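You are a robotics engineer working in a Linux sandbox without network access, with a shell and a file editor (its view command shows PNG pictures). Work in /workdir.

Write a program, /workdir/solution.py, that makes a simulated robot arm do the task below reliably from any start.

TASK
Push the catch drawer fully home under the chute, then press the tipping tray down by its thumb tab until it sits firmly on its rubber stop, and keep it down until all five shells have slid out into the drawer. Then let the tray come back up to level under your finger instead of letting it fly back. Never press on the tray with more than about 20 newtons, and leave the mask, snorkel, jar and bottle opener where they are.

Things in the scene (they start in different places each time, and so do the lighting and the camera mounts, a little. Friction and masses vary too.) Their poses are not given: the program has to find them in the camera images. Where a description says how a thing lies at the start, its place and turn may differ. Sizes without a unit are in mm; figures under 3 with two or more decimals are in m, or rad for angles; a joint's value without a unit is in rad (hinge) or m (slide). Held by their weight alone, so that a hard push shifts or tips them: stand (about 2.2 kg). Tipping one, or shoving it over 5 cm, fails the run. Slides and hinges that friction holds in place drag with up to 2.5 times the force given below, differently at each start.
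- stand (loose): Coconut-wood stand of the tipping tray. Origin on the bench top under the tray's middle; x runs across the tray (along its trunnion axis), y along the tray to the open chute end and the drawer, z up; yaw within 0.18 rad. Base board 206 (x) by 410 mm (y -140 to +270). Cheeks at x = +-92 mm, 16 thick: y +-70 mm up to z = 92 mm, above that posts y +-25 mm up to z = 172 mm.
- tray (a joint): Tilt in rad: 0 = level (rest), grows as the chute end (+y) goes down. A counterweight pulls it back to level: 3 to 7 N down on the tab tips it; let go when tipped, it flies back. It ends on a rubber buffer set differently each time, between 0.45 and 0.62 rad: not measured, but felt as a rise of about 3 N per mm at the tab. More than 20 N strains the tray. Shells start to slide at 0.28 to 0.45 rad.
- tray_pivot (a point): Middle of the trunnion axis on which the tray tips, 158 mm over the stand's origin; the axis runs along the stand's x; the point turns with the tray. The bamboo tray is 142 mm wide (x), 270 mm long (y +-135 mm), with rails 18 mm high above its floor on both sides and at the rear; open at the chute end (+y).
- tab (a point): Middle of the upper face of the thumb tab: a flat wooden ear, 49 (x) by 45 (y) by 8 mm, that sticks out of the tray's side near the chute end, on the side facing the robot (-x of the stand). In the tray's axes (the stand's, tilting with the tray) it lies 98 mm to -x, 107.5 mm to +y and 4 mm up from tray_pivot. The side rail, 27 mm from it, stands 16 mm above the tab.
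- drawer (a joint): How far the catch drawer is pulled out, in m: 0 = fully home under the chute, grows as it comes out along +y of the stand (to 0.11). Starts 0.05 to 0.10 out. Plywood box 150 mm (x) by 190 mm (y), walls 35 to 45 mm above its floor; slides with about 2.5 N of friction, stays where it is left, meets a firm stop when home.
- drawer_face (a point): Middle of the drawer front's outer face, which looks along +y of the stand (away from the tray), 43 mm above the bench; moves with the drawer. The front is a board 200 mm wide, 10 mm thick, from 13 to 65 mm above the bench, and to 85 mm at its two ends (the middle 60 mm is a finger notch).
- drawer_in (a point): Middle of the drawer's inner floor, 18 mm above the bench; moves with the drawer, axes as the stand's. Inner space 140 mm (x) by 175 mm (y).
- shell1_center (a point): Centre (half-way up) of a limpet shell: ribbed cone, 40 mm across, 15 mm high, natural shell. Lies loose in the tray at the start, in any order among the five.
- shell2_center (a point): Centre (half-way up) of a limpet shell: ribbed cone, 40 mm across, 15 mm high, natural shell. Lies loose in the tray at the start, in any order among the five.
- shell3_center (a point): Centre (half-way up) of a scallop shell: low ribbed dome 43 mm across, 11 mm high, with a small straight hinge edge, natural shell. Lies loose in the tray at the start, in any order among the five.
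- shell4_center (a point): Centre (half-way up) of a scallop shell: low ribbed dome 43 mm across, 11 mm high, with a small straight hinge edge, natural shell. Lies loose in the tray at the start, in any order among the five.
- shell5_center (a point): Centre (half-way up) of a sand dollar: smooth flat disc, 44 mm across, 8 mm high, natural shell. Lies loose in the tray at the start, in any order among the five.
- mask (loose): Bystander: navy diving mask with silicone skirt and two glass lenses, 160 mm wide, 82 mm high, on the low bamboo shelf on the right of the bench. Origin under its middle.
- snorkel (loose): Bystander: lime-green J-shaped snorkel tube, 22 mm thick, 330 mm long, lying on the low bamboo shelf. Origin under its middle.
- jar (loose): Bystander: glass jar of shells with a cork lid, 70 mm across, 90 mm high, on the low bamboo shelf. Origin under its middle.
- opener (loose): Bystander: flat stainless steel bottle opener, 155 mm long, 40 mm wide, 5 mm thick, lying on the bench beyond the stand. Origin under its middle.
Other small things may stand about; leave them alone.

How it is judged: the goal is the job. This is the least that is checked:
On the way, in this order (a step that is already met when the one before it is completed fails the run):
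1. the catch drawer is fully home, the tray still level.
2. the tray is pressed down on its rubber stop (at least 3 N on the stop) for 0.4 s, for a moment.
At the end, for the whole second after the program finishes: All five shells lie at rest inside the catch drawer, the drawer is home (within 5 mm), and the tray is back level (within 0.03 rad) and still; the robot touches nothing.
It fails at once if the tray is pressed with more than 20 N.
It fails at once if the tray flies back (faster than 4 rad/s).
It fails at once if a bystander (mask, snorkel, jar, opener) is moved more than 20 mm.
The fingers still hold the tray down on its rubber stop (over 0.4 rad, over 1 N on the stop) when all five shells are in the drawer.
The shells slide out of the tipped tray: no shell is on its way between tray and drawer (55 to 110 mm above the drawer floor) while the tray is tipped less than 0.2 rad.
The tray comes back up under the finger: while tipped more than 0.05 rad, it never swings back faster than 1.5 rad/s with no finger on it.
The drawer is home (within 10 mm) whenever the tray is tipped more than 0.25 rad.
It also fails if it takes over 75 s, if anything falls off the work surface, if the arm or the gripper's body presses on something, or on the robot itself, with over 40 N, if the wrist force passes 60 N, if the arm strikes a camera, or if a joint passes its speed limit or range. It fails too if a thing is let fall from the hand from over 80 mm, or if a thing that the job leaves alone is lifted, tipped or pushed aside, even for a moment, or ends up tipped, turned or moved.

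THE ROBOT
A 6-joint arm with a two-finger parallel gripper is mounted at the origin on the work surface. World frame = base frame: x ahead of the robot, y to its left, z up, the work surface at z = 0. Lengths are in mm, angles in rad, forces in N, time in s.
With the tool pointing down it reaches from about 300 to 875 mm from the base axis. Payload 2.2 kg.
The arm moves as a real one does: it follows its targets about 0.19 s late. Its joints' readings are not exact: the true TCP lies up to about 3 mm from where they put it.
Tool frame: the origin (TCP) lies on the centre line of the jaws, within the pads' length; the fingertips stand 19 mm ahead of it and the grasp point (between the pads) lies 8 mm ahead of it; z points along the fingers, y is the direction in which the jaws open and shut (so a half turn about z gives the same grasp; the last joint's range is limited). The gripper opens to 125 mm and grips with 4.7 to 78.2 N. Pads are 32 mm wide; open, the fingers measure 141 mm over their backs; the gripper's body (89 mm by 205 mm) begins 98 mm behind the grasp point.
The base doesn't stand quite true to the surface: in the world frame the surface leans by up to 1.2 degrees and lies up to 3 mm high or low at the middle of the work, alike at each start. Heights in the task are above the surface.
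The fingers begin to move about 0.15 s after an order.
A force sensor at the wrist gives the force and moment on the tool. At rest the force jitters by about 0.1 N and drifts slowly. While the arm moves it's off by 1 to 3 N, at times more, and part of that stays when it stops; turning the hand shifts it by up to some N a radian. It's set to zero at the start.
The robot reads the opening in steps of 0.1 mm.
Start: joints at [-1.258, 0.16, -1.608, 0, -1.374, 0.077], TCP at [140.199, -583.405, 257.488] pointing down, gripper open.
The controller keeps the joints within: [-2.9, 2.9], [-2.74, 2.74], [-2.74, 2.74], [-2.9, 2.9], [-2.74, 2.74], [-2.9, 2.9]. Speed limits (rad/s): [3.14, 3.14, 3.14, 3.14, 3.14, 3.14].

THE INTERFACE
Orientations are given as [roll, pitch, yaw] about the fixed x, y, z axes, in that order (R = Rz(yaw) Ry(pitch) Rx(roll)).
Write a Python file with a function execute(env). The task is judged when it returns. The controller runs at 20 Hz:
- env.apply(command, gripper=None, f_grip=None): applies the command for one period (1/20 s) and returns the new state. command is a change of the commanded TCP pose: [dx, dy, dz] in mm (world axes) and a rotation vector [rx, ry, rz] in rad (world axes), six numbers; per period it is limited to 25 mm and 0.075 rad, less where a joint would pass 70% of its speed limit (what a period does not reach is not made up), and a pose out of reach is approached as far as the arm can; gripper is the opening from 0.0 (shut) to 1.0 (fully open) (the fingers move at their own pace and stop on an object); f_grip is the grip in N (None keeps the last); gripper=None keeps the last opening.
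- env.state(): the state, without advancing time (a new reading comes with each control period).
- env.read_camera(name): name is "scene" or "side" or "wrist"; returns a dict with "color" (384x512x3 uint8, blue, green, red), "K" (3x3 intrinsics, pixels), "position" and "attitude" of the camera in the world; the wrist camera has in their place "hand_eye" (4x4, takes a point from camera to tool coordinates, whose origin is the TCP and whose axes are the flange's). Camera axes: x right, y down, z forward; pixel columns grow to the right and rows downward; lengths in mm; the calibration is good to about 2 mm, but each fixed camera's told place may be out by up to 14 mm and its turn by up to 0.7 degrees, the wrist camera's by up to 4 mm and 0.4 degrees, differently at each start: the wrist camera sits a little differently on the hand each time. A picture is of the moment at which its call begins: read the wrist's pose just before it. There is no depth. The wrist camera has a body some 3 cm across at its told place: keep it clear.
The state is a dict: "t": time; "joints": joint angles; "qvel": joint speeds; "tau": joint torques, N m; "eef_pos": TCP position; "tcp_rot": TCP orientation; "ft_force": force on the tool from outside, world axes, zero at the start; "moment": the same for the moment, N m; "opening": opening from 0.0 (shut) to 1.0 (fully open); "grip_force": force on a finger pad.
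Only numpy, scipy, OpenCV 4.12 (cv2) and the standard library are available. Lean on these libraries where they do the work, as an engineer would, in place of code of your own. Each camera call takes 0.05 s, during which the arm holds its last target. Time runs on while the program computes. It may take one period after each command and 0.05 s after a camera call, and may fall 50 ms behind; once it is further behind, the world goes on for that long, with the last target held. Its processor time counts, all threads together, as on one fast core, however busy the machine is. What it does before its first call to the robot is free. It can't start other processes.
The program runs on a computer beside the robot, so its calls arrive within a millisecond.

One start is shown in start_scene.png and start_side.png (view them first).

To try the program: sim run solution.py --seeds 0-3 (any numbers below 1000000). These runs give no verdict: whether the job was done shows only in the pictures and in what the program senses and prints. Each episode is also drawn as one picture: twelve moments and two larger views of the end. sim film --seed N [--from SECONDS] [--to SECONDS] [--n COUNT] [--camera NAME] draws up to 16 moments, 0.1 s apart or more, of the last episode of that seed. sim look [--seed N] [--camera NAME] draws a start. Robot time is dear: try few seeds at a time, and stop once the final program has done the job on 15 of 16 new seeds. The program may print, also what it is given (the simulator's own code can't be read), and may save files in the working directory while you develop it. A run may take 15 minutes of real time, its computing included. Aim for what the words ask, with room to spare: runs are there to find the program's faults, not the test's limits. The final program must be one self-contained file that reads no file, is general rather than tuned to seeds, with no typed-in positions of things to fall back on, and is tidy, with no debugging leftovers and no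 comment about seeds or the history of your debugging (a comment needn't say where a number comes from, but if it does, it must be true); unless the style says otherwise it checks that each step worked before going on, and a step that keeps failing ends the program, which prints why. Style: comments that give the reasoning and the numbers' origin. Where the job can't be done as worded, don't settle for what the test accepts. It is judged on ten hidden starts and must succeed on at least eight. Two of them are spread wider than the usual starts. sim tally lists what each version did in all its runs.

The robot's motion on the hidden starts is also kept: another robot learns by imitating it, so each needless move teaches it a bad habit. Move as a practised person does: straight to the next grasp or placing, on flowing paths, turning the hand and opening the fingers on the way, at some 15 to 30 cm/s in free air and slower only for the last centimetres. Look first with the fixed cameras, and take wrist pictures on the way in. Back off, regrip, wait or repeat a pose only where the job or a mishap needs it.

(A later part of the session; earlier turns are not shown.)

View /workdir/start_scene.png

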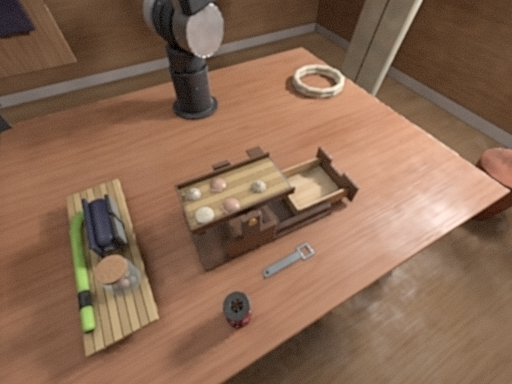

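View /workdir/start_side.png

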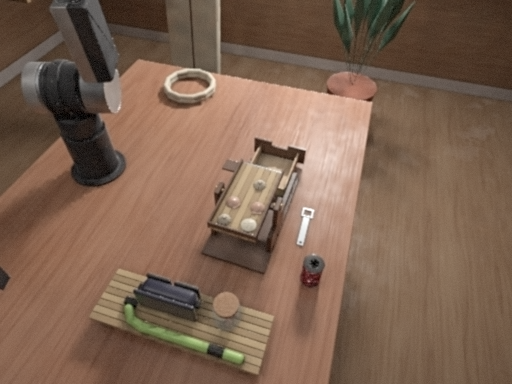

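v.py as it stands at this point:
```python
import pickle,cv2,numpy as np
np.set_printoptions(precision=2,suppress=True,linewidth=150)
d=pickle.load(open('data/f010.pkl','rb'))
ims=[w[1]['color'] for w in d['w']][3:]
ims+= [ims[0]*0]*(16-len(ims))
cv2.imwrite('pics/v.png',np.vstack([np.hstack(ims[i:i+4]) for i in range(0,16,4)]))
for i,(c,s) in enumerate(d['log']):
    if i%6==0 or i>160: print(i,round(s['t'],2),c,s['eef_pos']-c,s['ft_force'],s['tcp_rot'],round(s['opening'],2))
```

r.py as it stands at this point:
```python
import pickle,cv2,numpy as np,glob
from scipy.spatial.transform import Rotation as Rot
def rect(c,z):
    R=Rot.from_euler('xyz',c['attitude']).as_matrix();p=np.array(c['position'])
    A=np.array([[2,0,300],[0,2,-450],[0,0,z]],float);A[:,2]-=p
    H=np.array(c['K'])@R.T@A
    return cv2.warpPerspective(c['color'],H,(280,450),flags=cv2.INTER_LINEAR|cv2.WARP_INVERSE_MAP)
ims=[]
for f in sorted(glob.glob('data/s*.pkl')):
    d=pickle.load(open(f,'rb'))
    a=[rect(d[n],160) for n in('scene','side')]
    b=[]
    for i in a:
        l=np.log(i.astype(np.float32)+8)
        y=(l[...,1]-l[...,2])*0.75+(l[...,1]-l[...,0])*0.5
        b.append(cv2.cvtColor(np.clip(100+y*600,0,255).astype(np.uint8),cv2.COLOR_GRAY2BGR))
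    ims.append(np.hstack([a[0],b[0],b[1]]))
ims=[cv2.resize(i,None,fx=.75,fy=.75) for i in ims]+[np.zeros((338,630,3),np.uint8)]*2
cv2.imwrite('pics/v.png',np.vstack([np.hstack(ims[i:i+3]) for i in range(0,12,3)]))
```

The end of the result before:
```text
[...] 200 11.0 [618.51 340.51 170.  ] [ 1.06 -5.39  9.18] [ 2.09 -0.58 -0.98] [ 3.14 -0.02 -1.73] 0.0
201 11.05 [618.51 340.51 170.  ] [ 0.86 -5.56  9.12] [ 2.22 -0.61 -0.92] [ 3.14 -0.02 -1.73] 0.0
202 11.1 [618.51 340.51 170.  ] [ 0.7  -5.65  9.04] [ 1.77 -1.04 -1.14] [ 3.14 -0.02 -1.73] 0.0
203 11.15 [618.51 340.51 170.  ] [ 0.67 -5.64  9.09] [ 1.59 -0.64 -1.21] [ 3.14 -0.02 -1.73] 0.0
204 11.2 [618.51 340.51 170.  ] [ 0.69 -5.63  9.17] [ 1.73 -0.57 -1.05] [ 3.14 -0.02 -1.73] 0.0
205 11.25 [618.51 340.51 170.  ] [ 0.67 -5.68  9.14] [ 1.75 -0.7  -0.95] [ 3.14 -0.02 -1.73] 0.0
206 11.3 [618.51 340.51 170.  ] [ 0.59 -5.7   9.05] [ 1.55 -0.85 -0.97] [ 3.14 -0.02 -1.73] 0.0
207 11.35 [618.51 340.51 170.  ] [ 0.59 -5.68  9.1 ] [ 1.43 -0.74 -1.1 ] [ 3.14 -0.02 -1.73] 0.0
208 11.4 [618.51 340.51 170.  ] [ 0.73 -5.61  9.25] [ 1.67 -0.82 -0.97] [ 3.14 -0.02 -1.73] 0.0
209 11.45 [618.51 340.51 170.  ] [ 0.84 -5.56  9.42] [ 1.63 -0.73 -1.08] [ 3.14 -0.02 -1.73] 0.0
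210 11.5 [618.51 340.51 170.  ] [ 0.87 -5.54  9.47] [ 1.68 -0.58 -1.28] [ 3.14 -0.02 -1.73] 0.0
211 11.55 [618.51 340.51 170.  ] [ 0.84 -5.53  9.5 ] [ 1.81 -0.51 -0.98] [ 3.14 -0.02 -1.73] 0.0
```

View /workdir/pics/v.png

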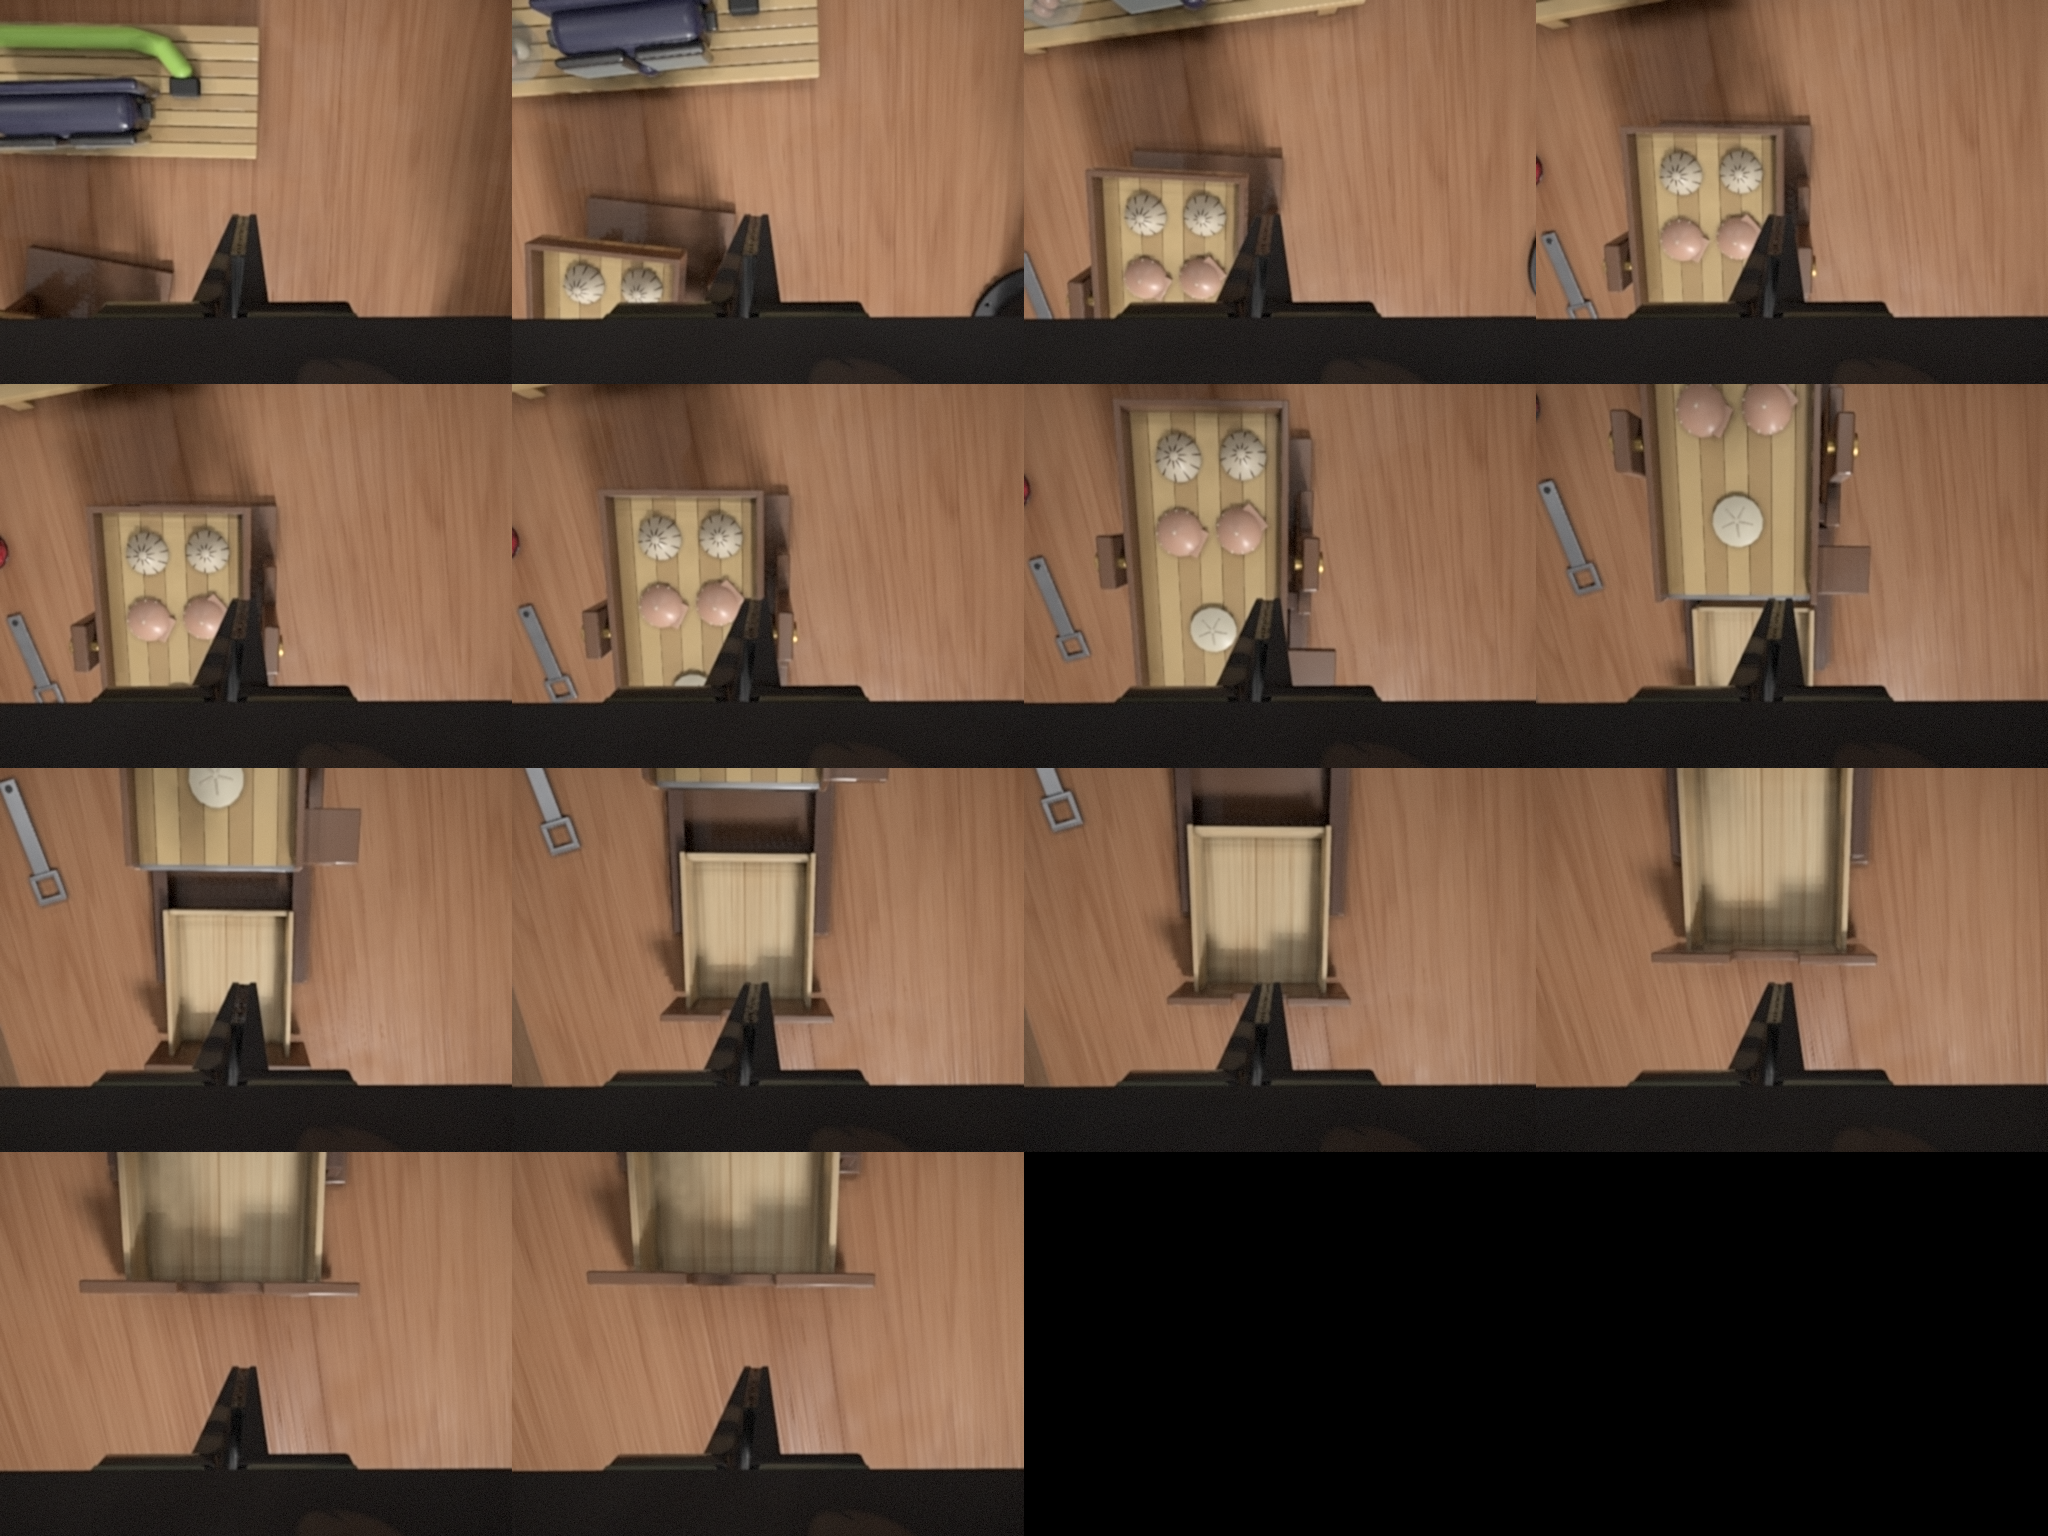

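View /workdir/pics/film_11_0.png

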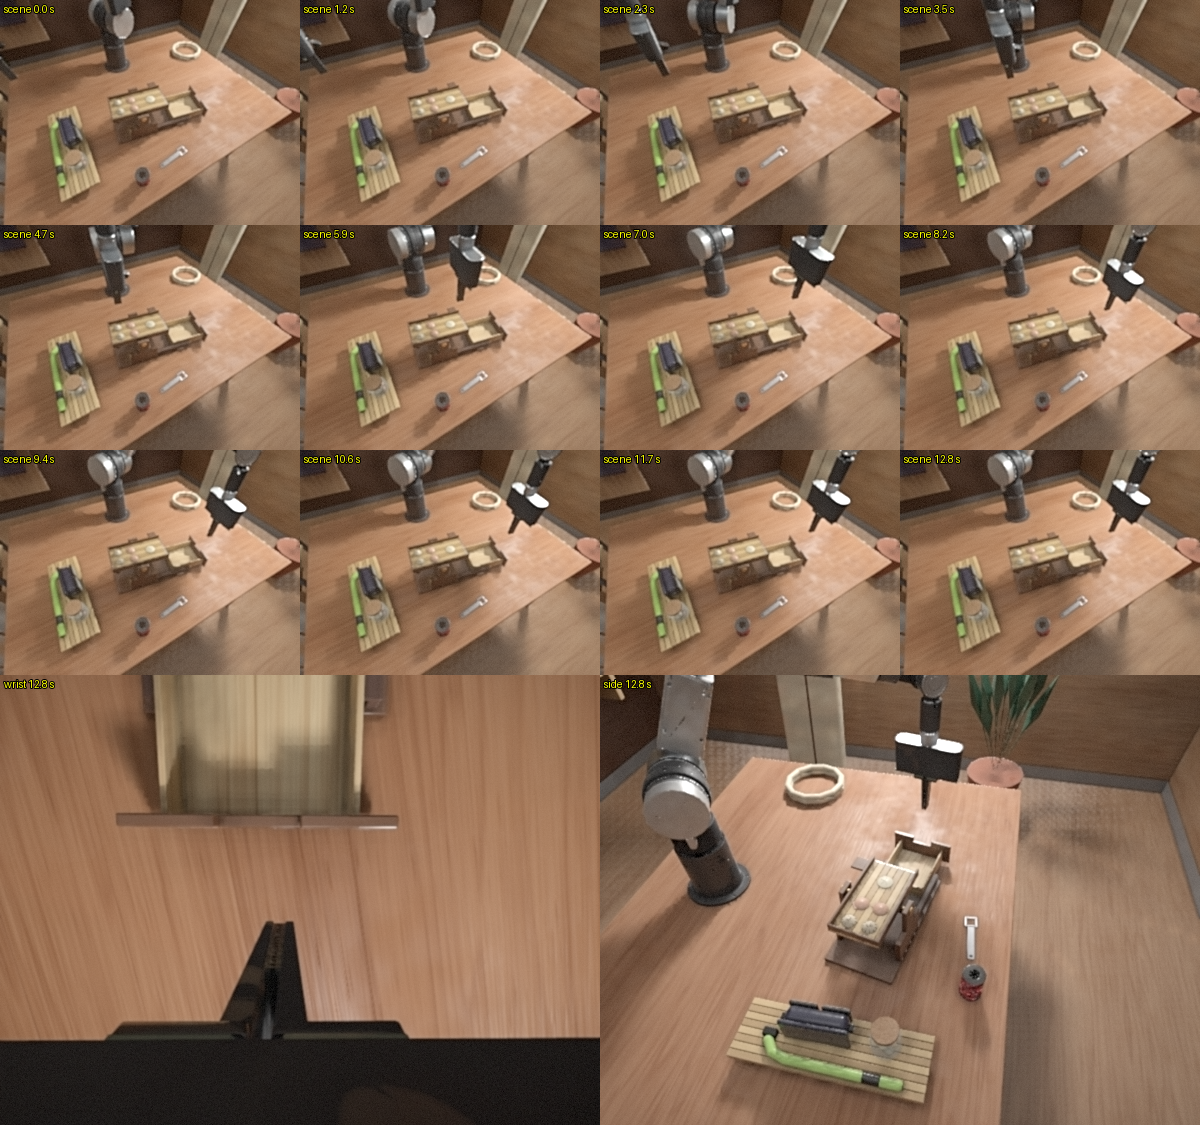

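```bash
cd /workdir; cat > v.py <<'E'
import pickle,cv2,numpy as np
from scipy.spatial.transform import Rotation as Rot
from scipy.optimize import least_squares
d=pickle.load(open('data/f010.pkl','rb'))
W=d['w'][3:]
out=[]
for k,(a,b,c,e) in ((6,(60,0,360,320)),(7,(60,0,360,320)),(8,(90,0,390,320)),(11,(90,0,390,320))):
    out.append(cv2.resize(W[k][1]['color'][b:e,a:c],None,fx=3,fy=3,interpolation=cv2.INTER_CUBIC))
cv2.imwrite('pics/v.png',np.vstack([np.hstack(out[:2]),np.hstack(out[2:])]))
E
python3 v.py
```

View /workdir/pics/v.png

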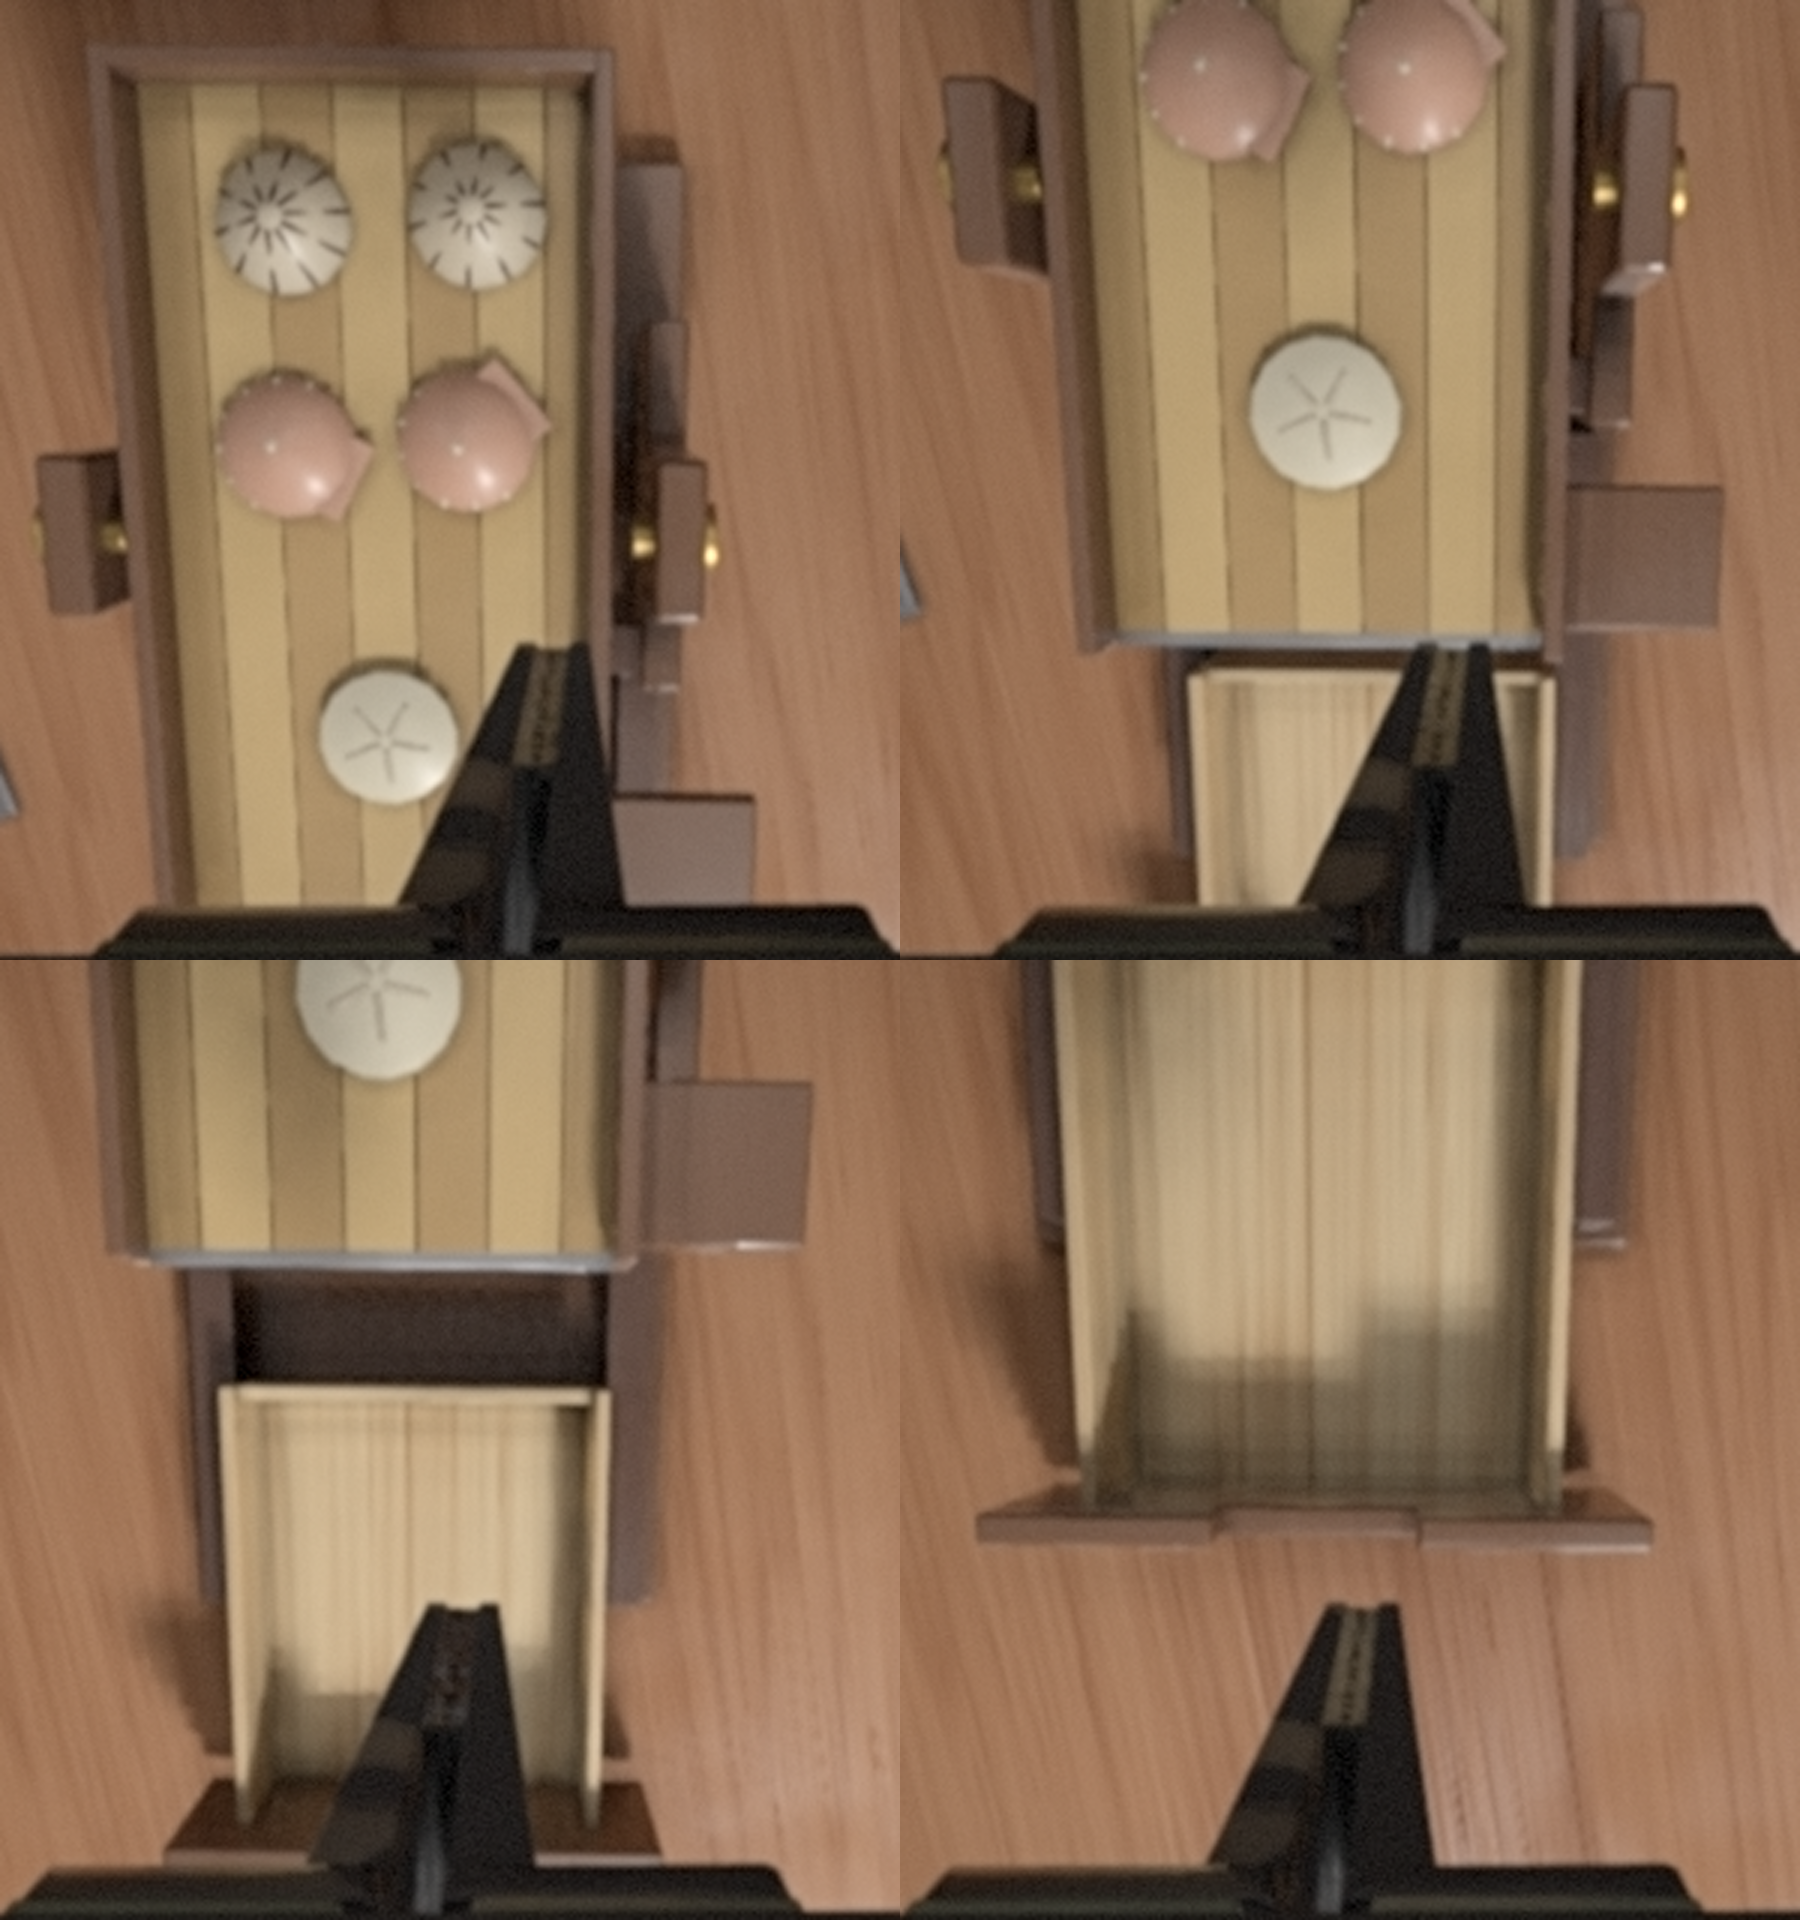

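```bash
cd /workdir; cat > vis.py <<'E'
from collections import namedtuple

import cv2
import numpy as np
from scipy.interpolate import BSpline
from scipy.optimize import least_squares
from scipy.spatial.transform import Rotation

# ---- The stand, in its own frame (mm). From the task text unless marked "measured". ----
PIVOT_Z = 158.0
FLOOR_Z = 160.0        # tray floor: the rails are 18 above it and 16 above the tab (162)
RAIL_Z = 178.0
FLOOR_X = 65.0         # measured: the yellow floor lies between rails 6 thick ...
FLOOR_REAR = -129.0
FLOOR_LIP = 131.0      # ... and ends at a grey metal lip
FACE_HOME = 280.0      # measured: y of the drawer's outer face when home

# Colour features, as weights on log(B, G, R). Those that sum to zero ignore shadows.
YELLOW = np.array([-0.5, 1.25, -0.75])    # bamboo and plywood against red-brown wood
WARM = np.array([-1.0, 1.0, 0.0])         # bamboo against grey metal and shells
BRIGHT = np.array([0.1, 0.1, 0.1])

# What the hand hides of the wrist picture with the fingers shut (pixels, with a margin).
HAND_OUTLINE = np.array([(0, 306), (80, 290), (182, 290), (220, 202), (272, 202), (282, 290),
                         (375, 290), (512, 306), (512, 384), (0, 384)])

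Edge = namedtuple("Edge", "a b inward feature")   # the feature is higher on the inward side


class Failure(Exception):
    """A step that could not be done; the text says why."""


def stand_to_world(pose, points):
    """pose is [x, y, z, yaw, drawer travel]."""
    c, s = np.cos(pose[3]), np.sin(pose[3])
    return np.asarray(points) @ np.array([[c, s, 0], [-s, c, 0], [0, 0, 1]]) + pose[:3]


def world_to_stand(pose, points):
    c, s = np.cos(pose[3]), np.sin(pose[3])
    return (np.asarray(points) - pose[:3]) @ np.array([[c, -s, 0], [s, c, 0], [0, 0, 1]])


class View:
    """A picture together with the pose of the camera that took it."""

    def __init__(self, shot, state):
        self.K = np.array(shot["K"])
        self.log = cv2.GaussianBlur(np.log(shot["color"].astype(np.float32) + 8), (0, 0), 0.7)
        self.clear = np.ones(self.log.shape[:2], np.uint8)
        if "hand_eye" in shot:
            tool = Rotation.from_euler("xyz", state["tcp_rot"]).as_matrix()
            hand_eye = np.array(shot["hand_eye"])
            self.R = tool @ hand_eye[:3, :3]
            self.origin = tool @ hand_eye[:3, 3] + state["eef_pos"]
            cv2.fillPoly(self.clear, [HAND_OUTLINE], 0)
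        else:
            self.R = Rotation.from_euler("xyz", shot["attitude"]).as_matrix()
            self.origin = np.array(shot["position"])

    def project(self, points):
        p = (points - self.origin) @ self.R @ self.K.T
        return p[..., :2] / p[..., 2:]

    def sample(self, pixels):
        """Log colours at a 2-D array of pixels, and which of them show the scene."""
        pixels = pixels.astype(np.float32)
        colours = cv2.remap(self.log, pixels, None, cv2.INTER_LINEAR, borderMode=cv2.BORDER_REPLICATE)
        return colours, cv2.remap(self.clear, pixels, None, cv2.INTER_NEAREST) > 0


def find_stand(views):
    """Rough pose from the fixed cameras: match the tray's yellow floor in top-down views.

    Only things at the tray's height coincide in the two views, which rules out the equally
    yellow shelf and drawer.
    """
    cell = 4.0
    x, y = np.meshgrid(np.arange(200, 950, cell), np.arange(-520, 480, cell))   # the arm's reach
    plane = np.dstack([x, y, np.full_like(x, FLOOR_Z)])
    maps = [(v.sample(v.project(plane))[0] @ YELLOW).astype(np.float32) for v in views]
    u, w = np.meshgrid(np.arange(-24, 25) * cell, np.arange(-42, 43) * cell)
    best_score, best_pose = -1.0, None
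    for yaw in np.arange(-0.36, 0.361, 0.04):      # twice the stated range
        across, along = u * np.cos(yaw) + w * np.sin(yaw), w * np.cos(yaw) - u * np.sin(yaw)
        template = ((abs(across) < FLOOR_X) & (abs(along) < FLOOR_LIP)).astype(np.float32)
        scores = sum(cv2.matchTemplate(m, template, cv2.TM_CCOEFF_NORMED) for m in maps) / len(maps)
        _, score, _, (col, row) = cv2.minMaxLoc(scores)
        if score > best_score:
            best_score = score
            best_pose = np.array([x[0, col + 24], y[row + 42, 0], 0.0, yaw, 100.0])
    if best_score < 0.35:
        raise Failure(f"no tray in the fixed cameras' pictures (best match {best_score:.2f})")
    return best_pose


def tray_edges(eye):
    """Outline of the yellow floor seen from eye. A rail seen from outside hides the floor's
    own edge, and its top takes that edge's place."""
    edges = []
    for side in (-1, 1):
        x, z = side * FLOOR_X, RAIL_Z if side * eye[0] > FLOOR_X else FLOOR_Z
        edges += [Edge((x, y, z), (x, y + 55, z), (-side, 0, 0), YELLOW) for y in (-110, -55, 0, 55)]
    z = RAIL_Z if eye[1] < FLOOR_REAR else FLOOR_Z
    for x in (-45, 0):
        edges.append(Edge((x, FLOOR_REAR, z), (x + 45, FLOOR_REAR, z), (0, 1, 0), YELLOW))
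        edges.append(Edge((x, FLOOR_LIP, FLOOR_Z), (x + 45, FLOOR_LIP, FLOOR_Z), (0, -1, 0), WARM))
    return edges


def drawer_edges(eye):
    """Cross edges of the drawer when home: they tell how far it is out."""
    inner = FACE_HOME - 10
    edges = [Edge((x, inner - 180, 53), (x + 60, inner - 180, 53), (0, 1, 0), YELLOW) for x in (-60, 0)]
    for x in (-95, 40):
        edges.append(Edge((x, FACE_HOME, 85), (x + 55, FACE_HOME, 85), (0, 1, 0), BRIGHT))
    return edges


def edge_strength(view, pose, edge, shifts):
    """The feature's step across the edge, were it shifted inward by each of shifts (mm)."""
    inward = np.array(edge.inward, float)
    points = np.linspace(edge.a, edge.b, 12) + shifts[:, None, None] * inward
    inner, inner_ok = view.sample(view.project(stand_to_world(pose, points + 1.5 * inward)))
    outer, outer_ok = view.sample(view.project(stand_to_world(pose, points - 1.5 * inward)))
    ok = inner_ok & outer_ok
    step = ((inner - outer) @ edge.feature * ok).sum(1) / np.maximum(ok.sum(1), 1)
    return np.where(ok.sum(1) >= 8, step, np.nan)


def match_tray(view, pose, reach):
    """Find the floor's edges within reach (mm) of where pose puts them.

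    Returns rows [point on the model edge, inward, camera origin, direction of the sight line].
    """
    shifts = np.arange(-reach, reach + 0.1, 0.5)
    rows = []
    for edge in tray_edges(world_to_stand(pose, view.origin)):
        strength = edge_strength(view, pose, edge, shifts)
        if np.isnan(strength).mean() > 0.3 or np.nanmax(strength) < 0.05:
            continue
        middle = np.mean([edge.a, edge.b], axis=0)
        seen = stand_to_world(pose, middle + shifts[np.nanargmax(strength)] * np.array(edge.inward))
        rows.append([middle, edge.inward, view.origin, seen - view.origin])
    return np.array(rows, float).reshape(-1, 4, 3)


def fit_tray(matches, prior, spread):
    """Stand pose that best explains the matches, and how many of them agree with it."""
    point, inward, origin, sight = matches.transpose(1, 0, 2)

    def misses(p):
        eye, through = world_to_stand(p, origin), world_to_stand(p, origin + sight)
        hit = eye + (through - eye) * ((point[:, 2] - eye[:, 2]) / (through[:, 2] - eye[:, 2]))[:, None]
        return ((hit - point) * inward).sum(1)

    def residuals(p):
        return np.r_[misses(p), (p - prior[:4]) / spread]

    p = prior[:4]
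    for loss in ("soft_l1", "cauchy"):
        p = least_squares(residuals, p, loss=loss, x_scale=[1, 1, 1, 0.01], ftol=1e-4, max_nfev=20).x
    return np.r_[p, prior[4]], misses(p)
E
cat > t1.py <<'E'
from vis import *
import pickle,glob,time
np.set_printoptions(precision=2,suppress=True,linewidth=170)
for f in sorted(glob.glob('data/s*.pkl')):
    d=pickle.load(open(f,'rb'));t=time.time();V=[View(d[n],None) for n in('scene','side')];p=find_stand(V);t=time.time()-t
    print(p,[fit_tray(match_tray(v,p,25),p,np.array([30,30,.1,.1]))[0] for v in V],round(t,3))
d=pickle.load(open('data/f010.pkl','rb'))
p0=find_stand([View(d[n],None) for n in('scene','side')])
V=[View(w[1],w[0]) for w in d['w'][3:]]
al=[]
for v in V[2:10]:
    t=time.time();p=p0
    for r in (30,6):
        m=match_tray(v,p,r)
        if len(m)<2: break
        p,e=fit_tray(m,p0,np.array([30,30,4,.1]))
    al.append(m)
    print(world_to_stand(p,v.origin),p,e,round(time.time()-t,3))
p,e=fit_tray(np.vstack(al),p0,np.array([30,30,4,.1]));print(p,e)
sh=np.arange(-10,130,.5)
for v in V[7:]:
    print(world_to_stand(p,v.origin),end=' ')
    for e in drawer_edges(0):
        s=edge_strength(v,p,e,sh)
        if not np.isnan(s).all(): print(sh[np.nanargmax(s)],round(np.nanmax(s),2),end=' | ')
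        else: print('-',end=' | ')
    print()
E
OMP_NUM_THREADS=1 python3 t1.py
```

```text
[604.   -12.     0.     0.16 100.  ] [array([604.  , -12.  ,   0.  ,   0.16, 100.  ]), array([604.  , -12.  ,   0.  ,   0.16, 100.  ])] 0.034
[548.   -84.     0.    -0.16 100.  ] [array([548.  , -84.  ,   0.  ,  -0.16, 100.  ]), array([548.  , -84.  ,   0.  ,  -0.16, 100.  ])] 0.028
[ 616.   -136.      0.      0.16  100.  ] [array([ 616.  , -136.  ,    0.  ,    0.16,  100.  ]), array([ 616.  , -136.  ,    0.  ,    0.16,  100.  ])] 0.028
[544.    16.     0.    -0.08 100.  ] [array([544.  ,  16.  ,   0.  ,  -0.08, 100.  ]), array([544.  ,  16.  ,   0.  ,  -0.08, 100.  ])] 0.026
[536.   -48.     0.    -0.16 100.  ] [array([536.  , -48.  ,   0.  ,  -0.16, 100.  ]), array([536.  , -48.  ,   0.  ,  -0.16, 100.  ])] 0.027
[ 500.   -148.      0.     -0.16  100.  ] [array([ 500.  , -148.  ,    0.  ,   -0.16,  100.  ]), array([ 500.  , -148.  ,    0.  ,   -0.16,  100.  ])] 0.028
[ 496.   -140.      0.     -0.16  100.  ] [array([ 496.  , -140.  ,    0.  ,   -0.16,  100.  ]), array([ 496.  , -140.  ,    0.  ,   -0.16,  100.  ])] 0.027
[596.   -32.     0.    -0.08 100.  ] [array([596.  , -32.  ,   0.  ,  -0.08, 100.  ]), array([596.  , -32.  ,   0.  ,  -0.08, 100.  ])] 0.028
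[592.   -96.     0.     0.08 100.  ] [array([592.  , -96.  ,   0.  ,   0.08, 100.  ]), array([592.  , -96.  ,   0.  ,   0.08, 100.  ])] 0.027
[540.   -24.     0.    -0.12 100.  ] [array([540.  , -24.  ,   0.  ,  -0.12, 100.  ]), array([540.  , -24.  ,   0.  ,  -0.12, 100.  ])] 0.026
[ -93.54 -181.26  472.97] [547.92 -84.49  -0.    -0.16 100.  ] [-0. -0.] 0.011
[ -83.67 -138.1   475.59] [561.44 -86.04   0.01  -0.17 100.  ] [ 0.01  0.04 -0.04] 0.014
[ -82.06 -133.77  476.08] [561.93 -85.74   0.01  -0.17 100.  ] [ 0.01  0.04 -0.04] 0.015
[ -79.4  -119.12  475.33] [561.44 -86.04   0.01  -0.17 100.  ] [ 0.01  0.04 -0.04] 0.014
[-69.31 -49.41 471.52] [563.   -86.03   0.    -0.17 100.  ] [-0.02  0.03] 0.015
[-52.99  40.87 465.64] [565.39 -74.15   0.05  -0.16 100.  ] [ 0.    0.    0.01 -0.01] 0.016
[-37.71 153.43 459.33] [563.45 -85.92  -0.02  -0.17 100.  ] [ 0.01  0.   -0.  ] 0.014
[-10.2  217.63 456.25] [548.   -84.     0.    -0.16 100.  ] [ 0.01  0.   -0.  ] 0.003
[562.82 -86.16  -3.4   -0.17 100.  ] [ -0.58  -0.    -0.72  -0.08   0.08  -0.23   0.22   0.43  -0.77  -0.29  -0.13   0.65   0.39   0.57   0.11  -0.34 -13.49   0.16  -0.06  -0.13]
[-52.86  52.7  469.09] 4.5 0.0 | 82.5 0.04 | - | - | 
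[-37.37 153.72 462.71] 82.0 0.06 | 82.5 0.06 | -10.0 0.0 | 37.5 0.02 | 
[-27.94 217.07 459.64] 82.0 0.06 | 82.0 0.07 | 77.0 0.14 | 77.5 0.13 | 
[-26.85 242.97 443.06] 81.5 0.08 | 82.0 0.08 | 76.5 0.14 | 77.5 0.11 | 
[-27.52 301.53 384.42] 107.0 0.0 | 124.5 0.0 | 76.5 0.09 | 77.5 0.09 | 
[-28.35 350.74 335.01] - | - | 81.5 0.1 | 77.0 0.07 | 
[-28.28 356.75 329.66] - | - | 81.5 0.1 | 77.0 0.06 |
```

```bash
cd /workdir; cat > t2.py <<'E'
from vis import *
import pickle
d=pickle.load(open('data/f010.pkl','rb'))
V=[View(w[1],w[0]) for w in d['w'][3:]]
p=np.array([562.8,-86.1,0,-.168,0])
np.set_printoptions(precision=2,suppress=True,linewidth=200)
for k in (6,7):
  v=V[k]
  for e in [tray_edges(world_to_stand(p,v.origin))[i] for i in (1,5,8,9)]:
    sh=np.arange(-10,11,1.)
    c,ok=v.sample(v.project(stand_to_world(p,np.linspace(e.a,e.b,12)+sh[:,None,None]*np.array(e.inward))))
    if ok.mean()<.5: continue
    c=c.mean(1);print(e.a);print(c@YELLOW);print(c@WARM);print(c.mean(1))
E
python3 t2.py
```

```text
(-65.0, -55, 178.0)
[-0.12 -0.12 -0.12 -0.11 -0.09 -0.09 -0.09 -0.08 -0.07 -0.06 -0.03 -0.    0.01  0.02  0.02  0.02  0.02  0.02  0.02  0.02  0.02]
[0.22 0.24 0.24 0.2  0.17 0.16 0.17 0.18 0.2  0.24 0.3  0.34 0.36 0.35 0.31 0.3  0.29 0.3  0.31 0.3  0.3 ]
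[3.59 3.62 3.78 4.13 4.46 4.6  4.63 4.61 4.56 4.43 4.3  4.25 4.28 4.42 4.62 4.76 4.82 4.84 4.85 4.86 4.86]
(65.0, -55, 160.0)
[-0.09 -0.09 -0.09 -0.09 -0.08 -0.07 -0.07 -0.06 -0.05 -0.04 -0.02 -0.01  0.    0.01  0.02  0.03  0.03  0.03  0.03  0.03  0.03]
[0.2  0.19 0.2  0.22 0.26 0.29 0.32 0.33 0.35 0.38 0.4  0.39 0.34 0.32 0.33 0.33 0.34 0.34 0.34 0.34 0.34]
[4.57 4.58 4.57 4.52 4.43 4.34 4.29 4.26 4.23 4.19 4.19 4.31 4.52 4.66 4.72 4.74 4.75 4.75 4.76 4.76 4.78]
(-45, -129.0, 160.0)
[-0.1  -0.1  -0.1  -0.09 -0.09 -0.08 -0.07 -0.06 -0.05 -0.03 -0.02 -0.    0.01  0.02  0.02  0.03  0.03  0.03  0.03  0.03  0.03]
[0.26 0.22 0.17 0.15 0.16 0.18 0.21 0.25 0.28 0.31 0.33 0.33 0.32 0.31 0.31 0.31 0.3  0.3  0.31 0.31 0.3 ]
[4.31 4.35 4.42 4.48 4.48 4.47 4.47 4.46 4.44 4.39 4.37 4.42 4.52 4.6  4.65 4.69 4.73 4.75 4.75 4.76 4.77]
(-65.0, -55, 160.0)
[-0.1  -0.12 -0.13 -0.11 -0.09 -0.08 -0.08 -0.07 -0.07 -0.06 -0.05 -0.02 -0.01  0.01  0.01  0.01  0.01  0.01  0.01  0.01  0.01]
[0.27 0.29 0.27 0.19 0.13 0.11 0.11 0.12 0.13 0.17 0.23 0.28 0.3  0.31 0.31 0.29 0.27 0.26 0.25 0.26 0.26]
[3.86 3.73 3.74 4.08 4.44 4.64 4.7  4.69 4.63 4.48 4.3  4.2  4.19 4.22 4.31 4.45 4.6  4.73 4.81 4.83 4.83]
(65.0, -55, 160.0)
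[-0.09 -0.09 -0.09 -0.09 -0.08 -0.07 -0.06 -0.05 -0.04 -0.02 -0.01  0.    0.01  0.02  0.02  0.02  0.02  0.02  0.02  0.02  0.02]
[0.18 0.18 0.19 0.22 0.27 0.3  0.32 0.33 0.36 0.39 0.38 0.33 0.31 0.31 0.32 0.33 0.33 0.33 0.33 0.33 0.32]
[4.5  4.5  4.48 4.42 4.33 4.26 4.22 4.18 4.13 4.1  4.21 4.43 4.58 4.64 4.66 4.67 4.67 4.67 4.68 4.69 4.71]
```

```bash
cd /workdir; python3 - <<'E'
s=open('vis.py').read()
s=s.replace("points + 1.5 * inward","points + 3 * inward").replace("points - 1.5 * inward","points - 3 * inward").replace("np.nanmax(strength) < 0.05","np.nanmax(strength) < 0.03")
a=s.index("def drawer_edges");b=s.index("def edge_strength")
s=s[:a]+'''def drawer_edges(eye):
    """Cross edges of the drawer when home, seen from eye: they tell how far it is out."""
    rear, inner = FACE_HOME - 195, FACE_HOME - 10      # measured: 195 from face to rear
    z = 18 if eye[1] < inner else 65                   # floor's front edge, or the notch that hides it
    edges = [Edge((-60, rear, 53), (60, rear, 53), (0, 1, 0), YELLOW),
             Edge((-28, inner, z), (28, inner, z), (0, -1, 0), YELLOW)]
    return edges + [Edge((x, FACE_HOME, 85), (x + 55, FACE_HOME, 85), (0, 1, 0), BRIGHT) for x in (-95, 40)]


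'''+s[b:]
open('vis.py','w').write(s)
E
sed -i 's/drawer_edges(0)/drawer_edges(world_to_stand(p,v.origin)-[0,77,0])/' t1.py; OMP_NUM_THREADS=1 python3 t1.py
```

```text
[604.   -12.     0.     0.16 100.  ] [array([612.97, -21.25,  -0.  ,   0.17, 100.  ]), array([597.71, -33.6 ,   0.  ,   0.14, 100.  ])] 0.036
[548.   -84.     0.    -0.16 100.  ] [array([543.65, -86.2 ,   0.  ,  -0.16, 100.  ]), array([563.68, -99.05,   0.  ,  -0.17, 100.  ])] 0.03
[ 616.   -136.      0.      0.16  100.  ] [array([ 614.72, -139.09,   -0.  ,    0.15,  100.  ]), array([ 614.65, -150.38,   -0.  ,    0.16,  100.  ])] 0.03
[544.    16.     0.    -0.08 100.  ] [array([559.33,  -3.84,  -0.  ,  -0.06, 100.  ]), array([545.88,   0.03,  -0.  ,  -0.09, 100.  ])] 0.025
[536.   -48.     0.    -0.16 100.  ] [array([529.68, -52.63,  -0.  ,  -0.13, 100.  ]), array([558.24, -60.66,  -0.  ,  -0.15, 100.  ])] 0.026
[ 500.   -148.      0.     -0.16  100.  ] [array([ 491.93, -152.05,    0.  ,   -0.14,  100.  ]), array([ 508.67, -162.7 ,    0.  ,   -0.12,  100.  ])] 0.026
[ 496.   -140.      0.     -0.16  100.  ] [array([ 495.33, -152.73,   -0.  ,   -0.11,  100.  ]), array([ 514.57, -147.93,    0.  ,   -0.13,  100.  ])] 0.027
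[596.   -32.     0.    -0.08 100.  ] [array([591.04, -43.38,   0.  ,  -0.09, 100.  ]), array([594.57, -53.43,  -0.  ,  -0.1 , 100.  ])] 0.032
[592.   -96.     0.     0.08 100.  ] [array([ 606.36, -103.81,   -0.  ,    0.11,  100.  ]), array([ 614.08, -111.79,   -0.  ,    0.09,  100.  ])] 0.03
[540.   -24.     0.    -0.12 100.  ] [array([539.89, -24.21,   0.  ,   0.03, 100.  ]), array([540.  , -24.  ,   0.  ,  -0.12, 100.  ])] 0.03
[-103.83 -182.67  472.87] [560.71 -86.71   0.11  -0.17 100.  ] [ 0.12 -0.13 -0.1   0.1 ] 0.014
[ -82.79 -138.93  475.92] [561.58 -85.81  -0.32  -0.17 100.  ] [ 0.06  0.17 -0.12 -0.09  0.09] 0.015
[ -80.85 -133.77  476.44] [561.11 -85.85  -0.35  -0.17 100.  ] [ 0.07  0.33 -0.25 -0.26  0.26] 0.015
[ -78.84 -120.38  475.59] [562.39 -85.93  -0.25  -0.18 100.  ] [ 0.06  0.1   0.18 -0.25 -0.33  0.33] 0.015
[-68.58 -49.15 471.31] [562.52 -86.75   0.22  -0.17 100.  ] [ 0.23 -0.23  0.04  0.01  0.47 -1.57 -0.48  0.48] 0.016
[-53.41  54.01 460.95] [563.23 -87.49   4.74  -0.17 100.  ] [ 0.26 -0.12 -0.49  0.51 -0.62 -0.25  0.  ] 0.018
[-38.88 153.3  454.04] [564.4  -86.01   5.27  -0.17 100.  ] [-0.28 -0.3   0.01 -0.01] 0.016
[-10.2  217.63 456.25] [548.   -84.     0.    -0.16 100.  ] [-0.28 -0.3   0.01 -0.01] 0.004
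[562.7  -86.25  -0.91  -0.18 100.  ] [ 0.66  0.94 -0.93 -0.29 -0.27  0.27  0.53 -0.05  0.57 -0.33  0.5   0.73 -0.47  0.72  0.1  -0.21  0.11 -0.07 -0.18  0.68  0.95 -0.04 -1.14 -0.65  0.34 -1.18 -1.5  -0.1
  1.19  0.08 -1.03 -2.83 -3.25 -2.14 -0.62 -0.14 -3.15  0.2  -0.36]
[-53.36  52.19 466.6 ] 13.0 0.0 | 123.0 0.0 | - | - | 
[-39.05 153.39 460.22] 87.5 0.09 | 109.5 0.01 | -10.0 0.0 | 37.5 0.01 | 
[-30.35 216.84 457.15] 87.5 0.09 | 119.0 0.0 | 75.5 0.21 | 77.5 0.16 | 
[-29.56 242.75 440.57] 87.5 0.11 | 114.5 0.01 | 75.5 0.19 | 78.0 0.13 | 
[-30.92 301.31 381.92] 121.5 0.0 | 57.0 0.0 | 77.0 0.11 | 79.0 0.09 | 
[-32.31 350.5  332.52] - | -10.0 0.0 | 78.5 0.1 | 83.5 0.06 | 
[-32.31 356.52 327.17] - | -10.0 -0.0 | 79.0 0.09 | 83.5 0.07 |
```

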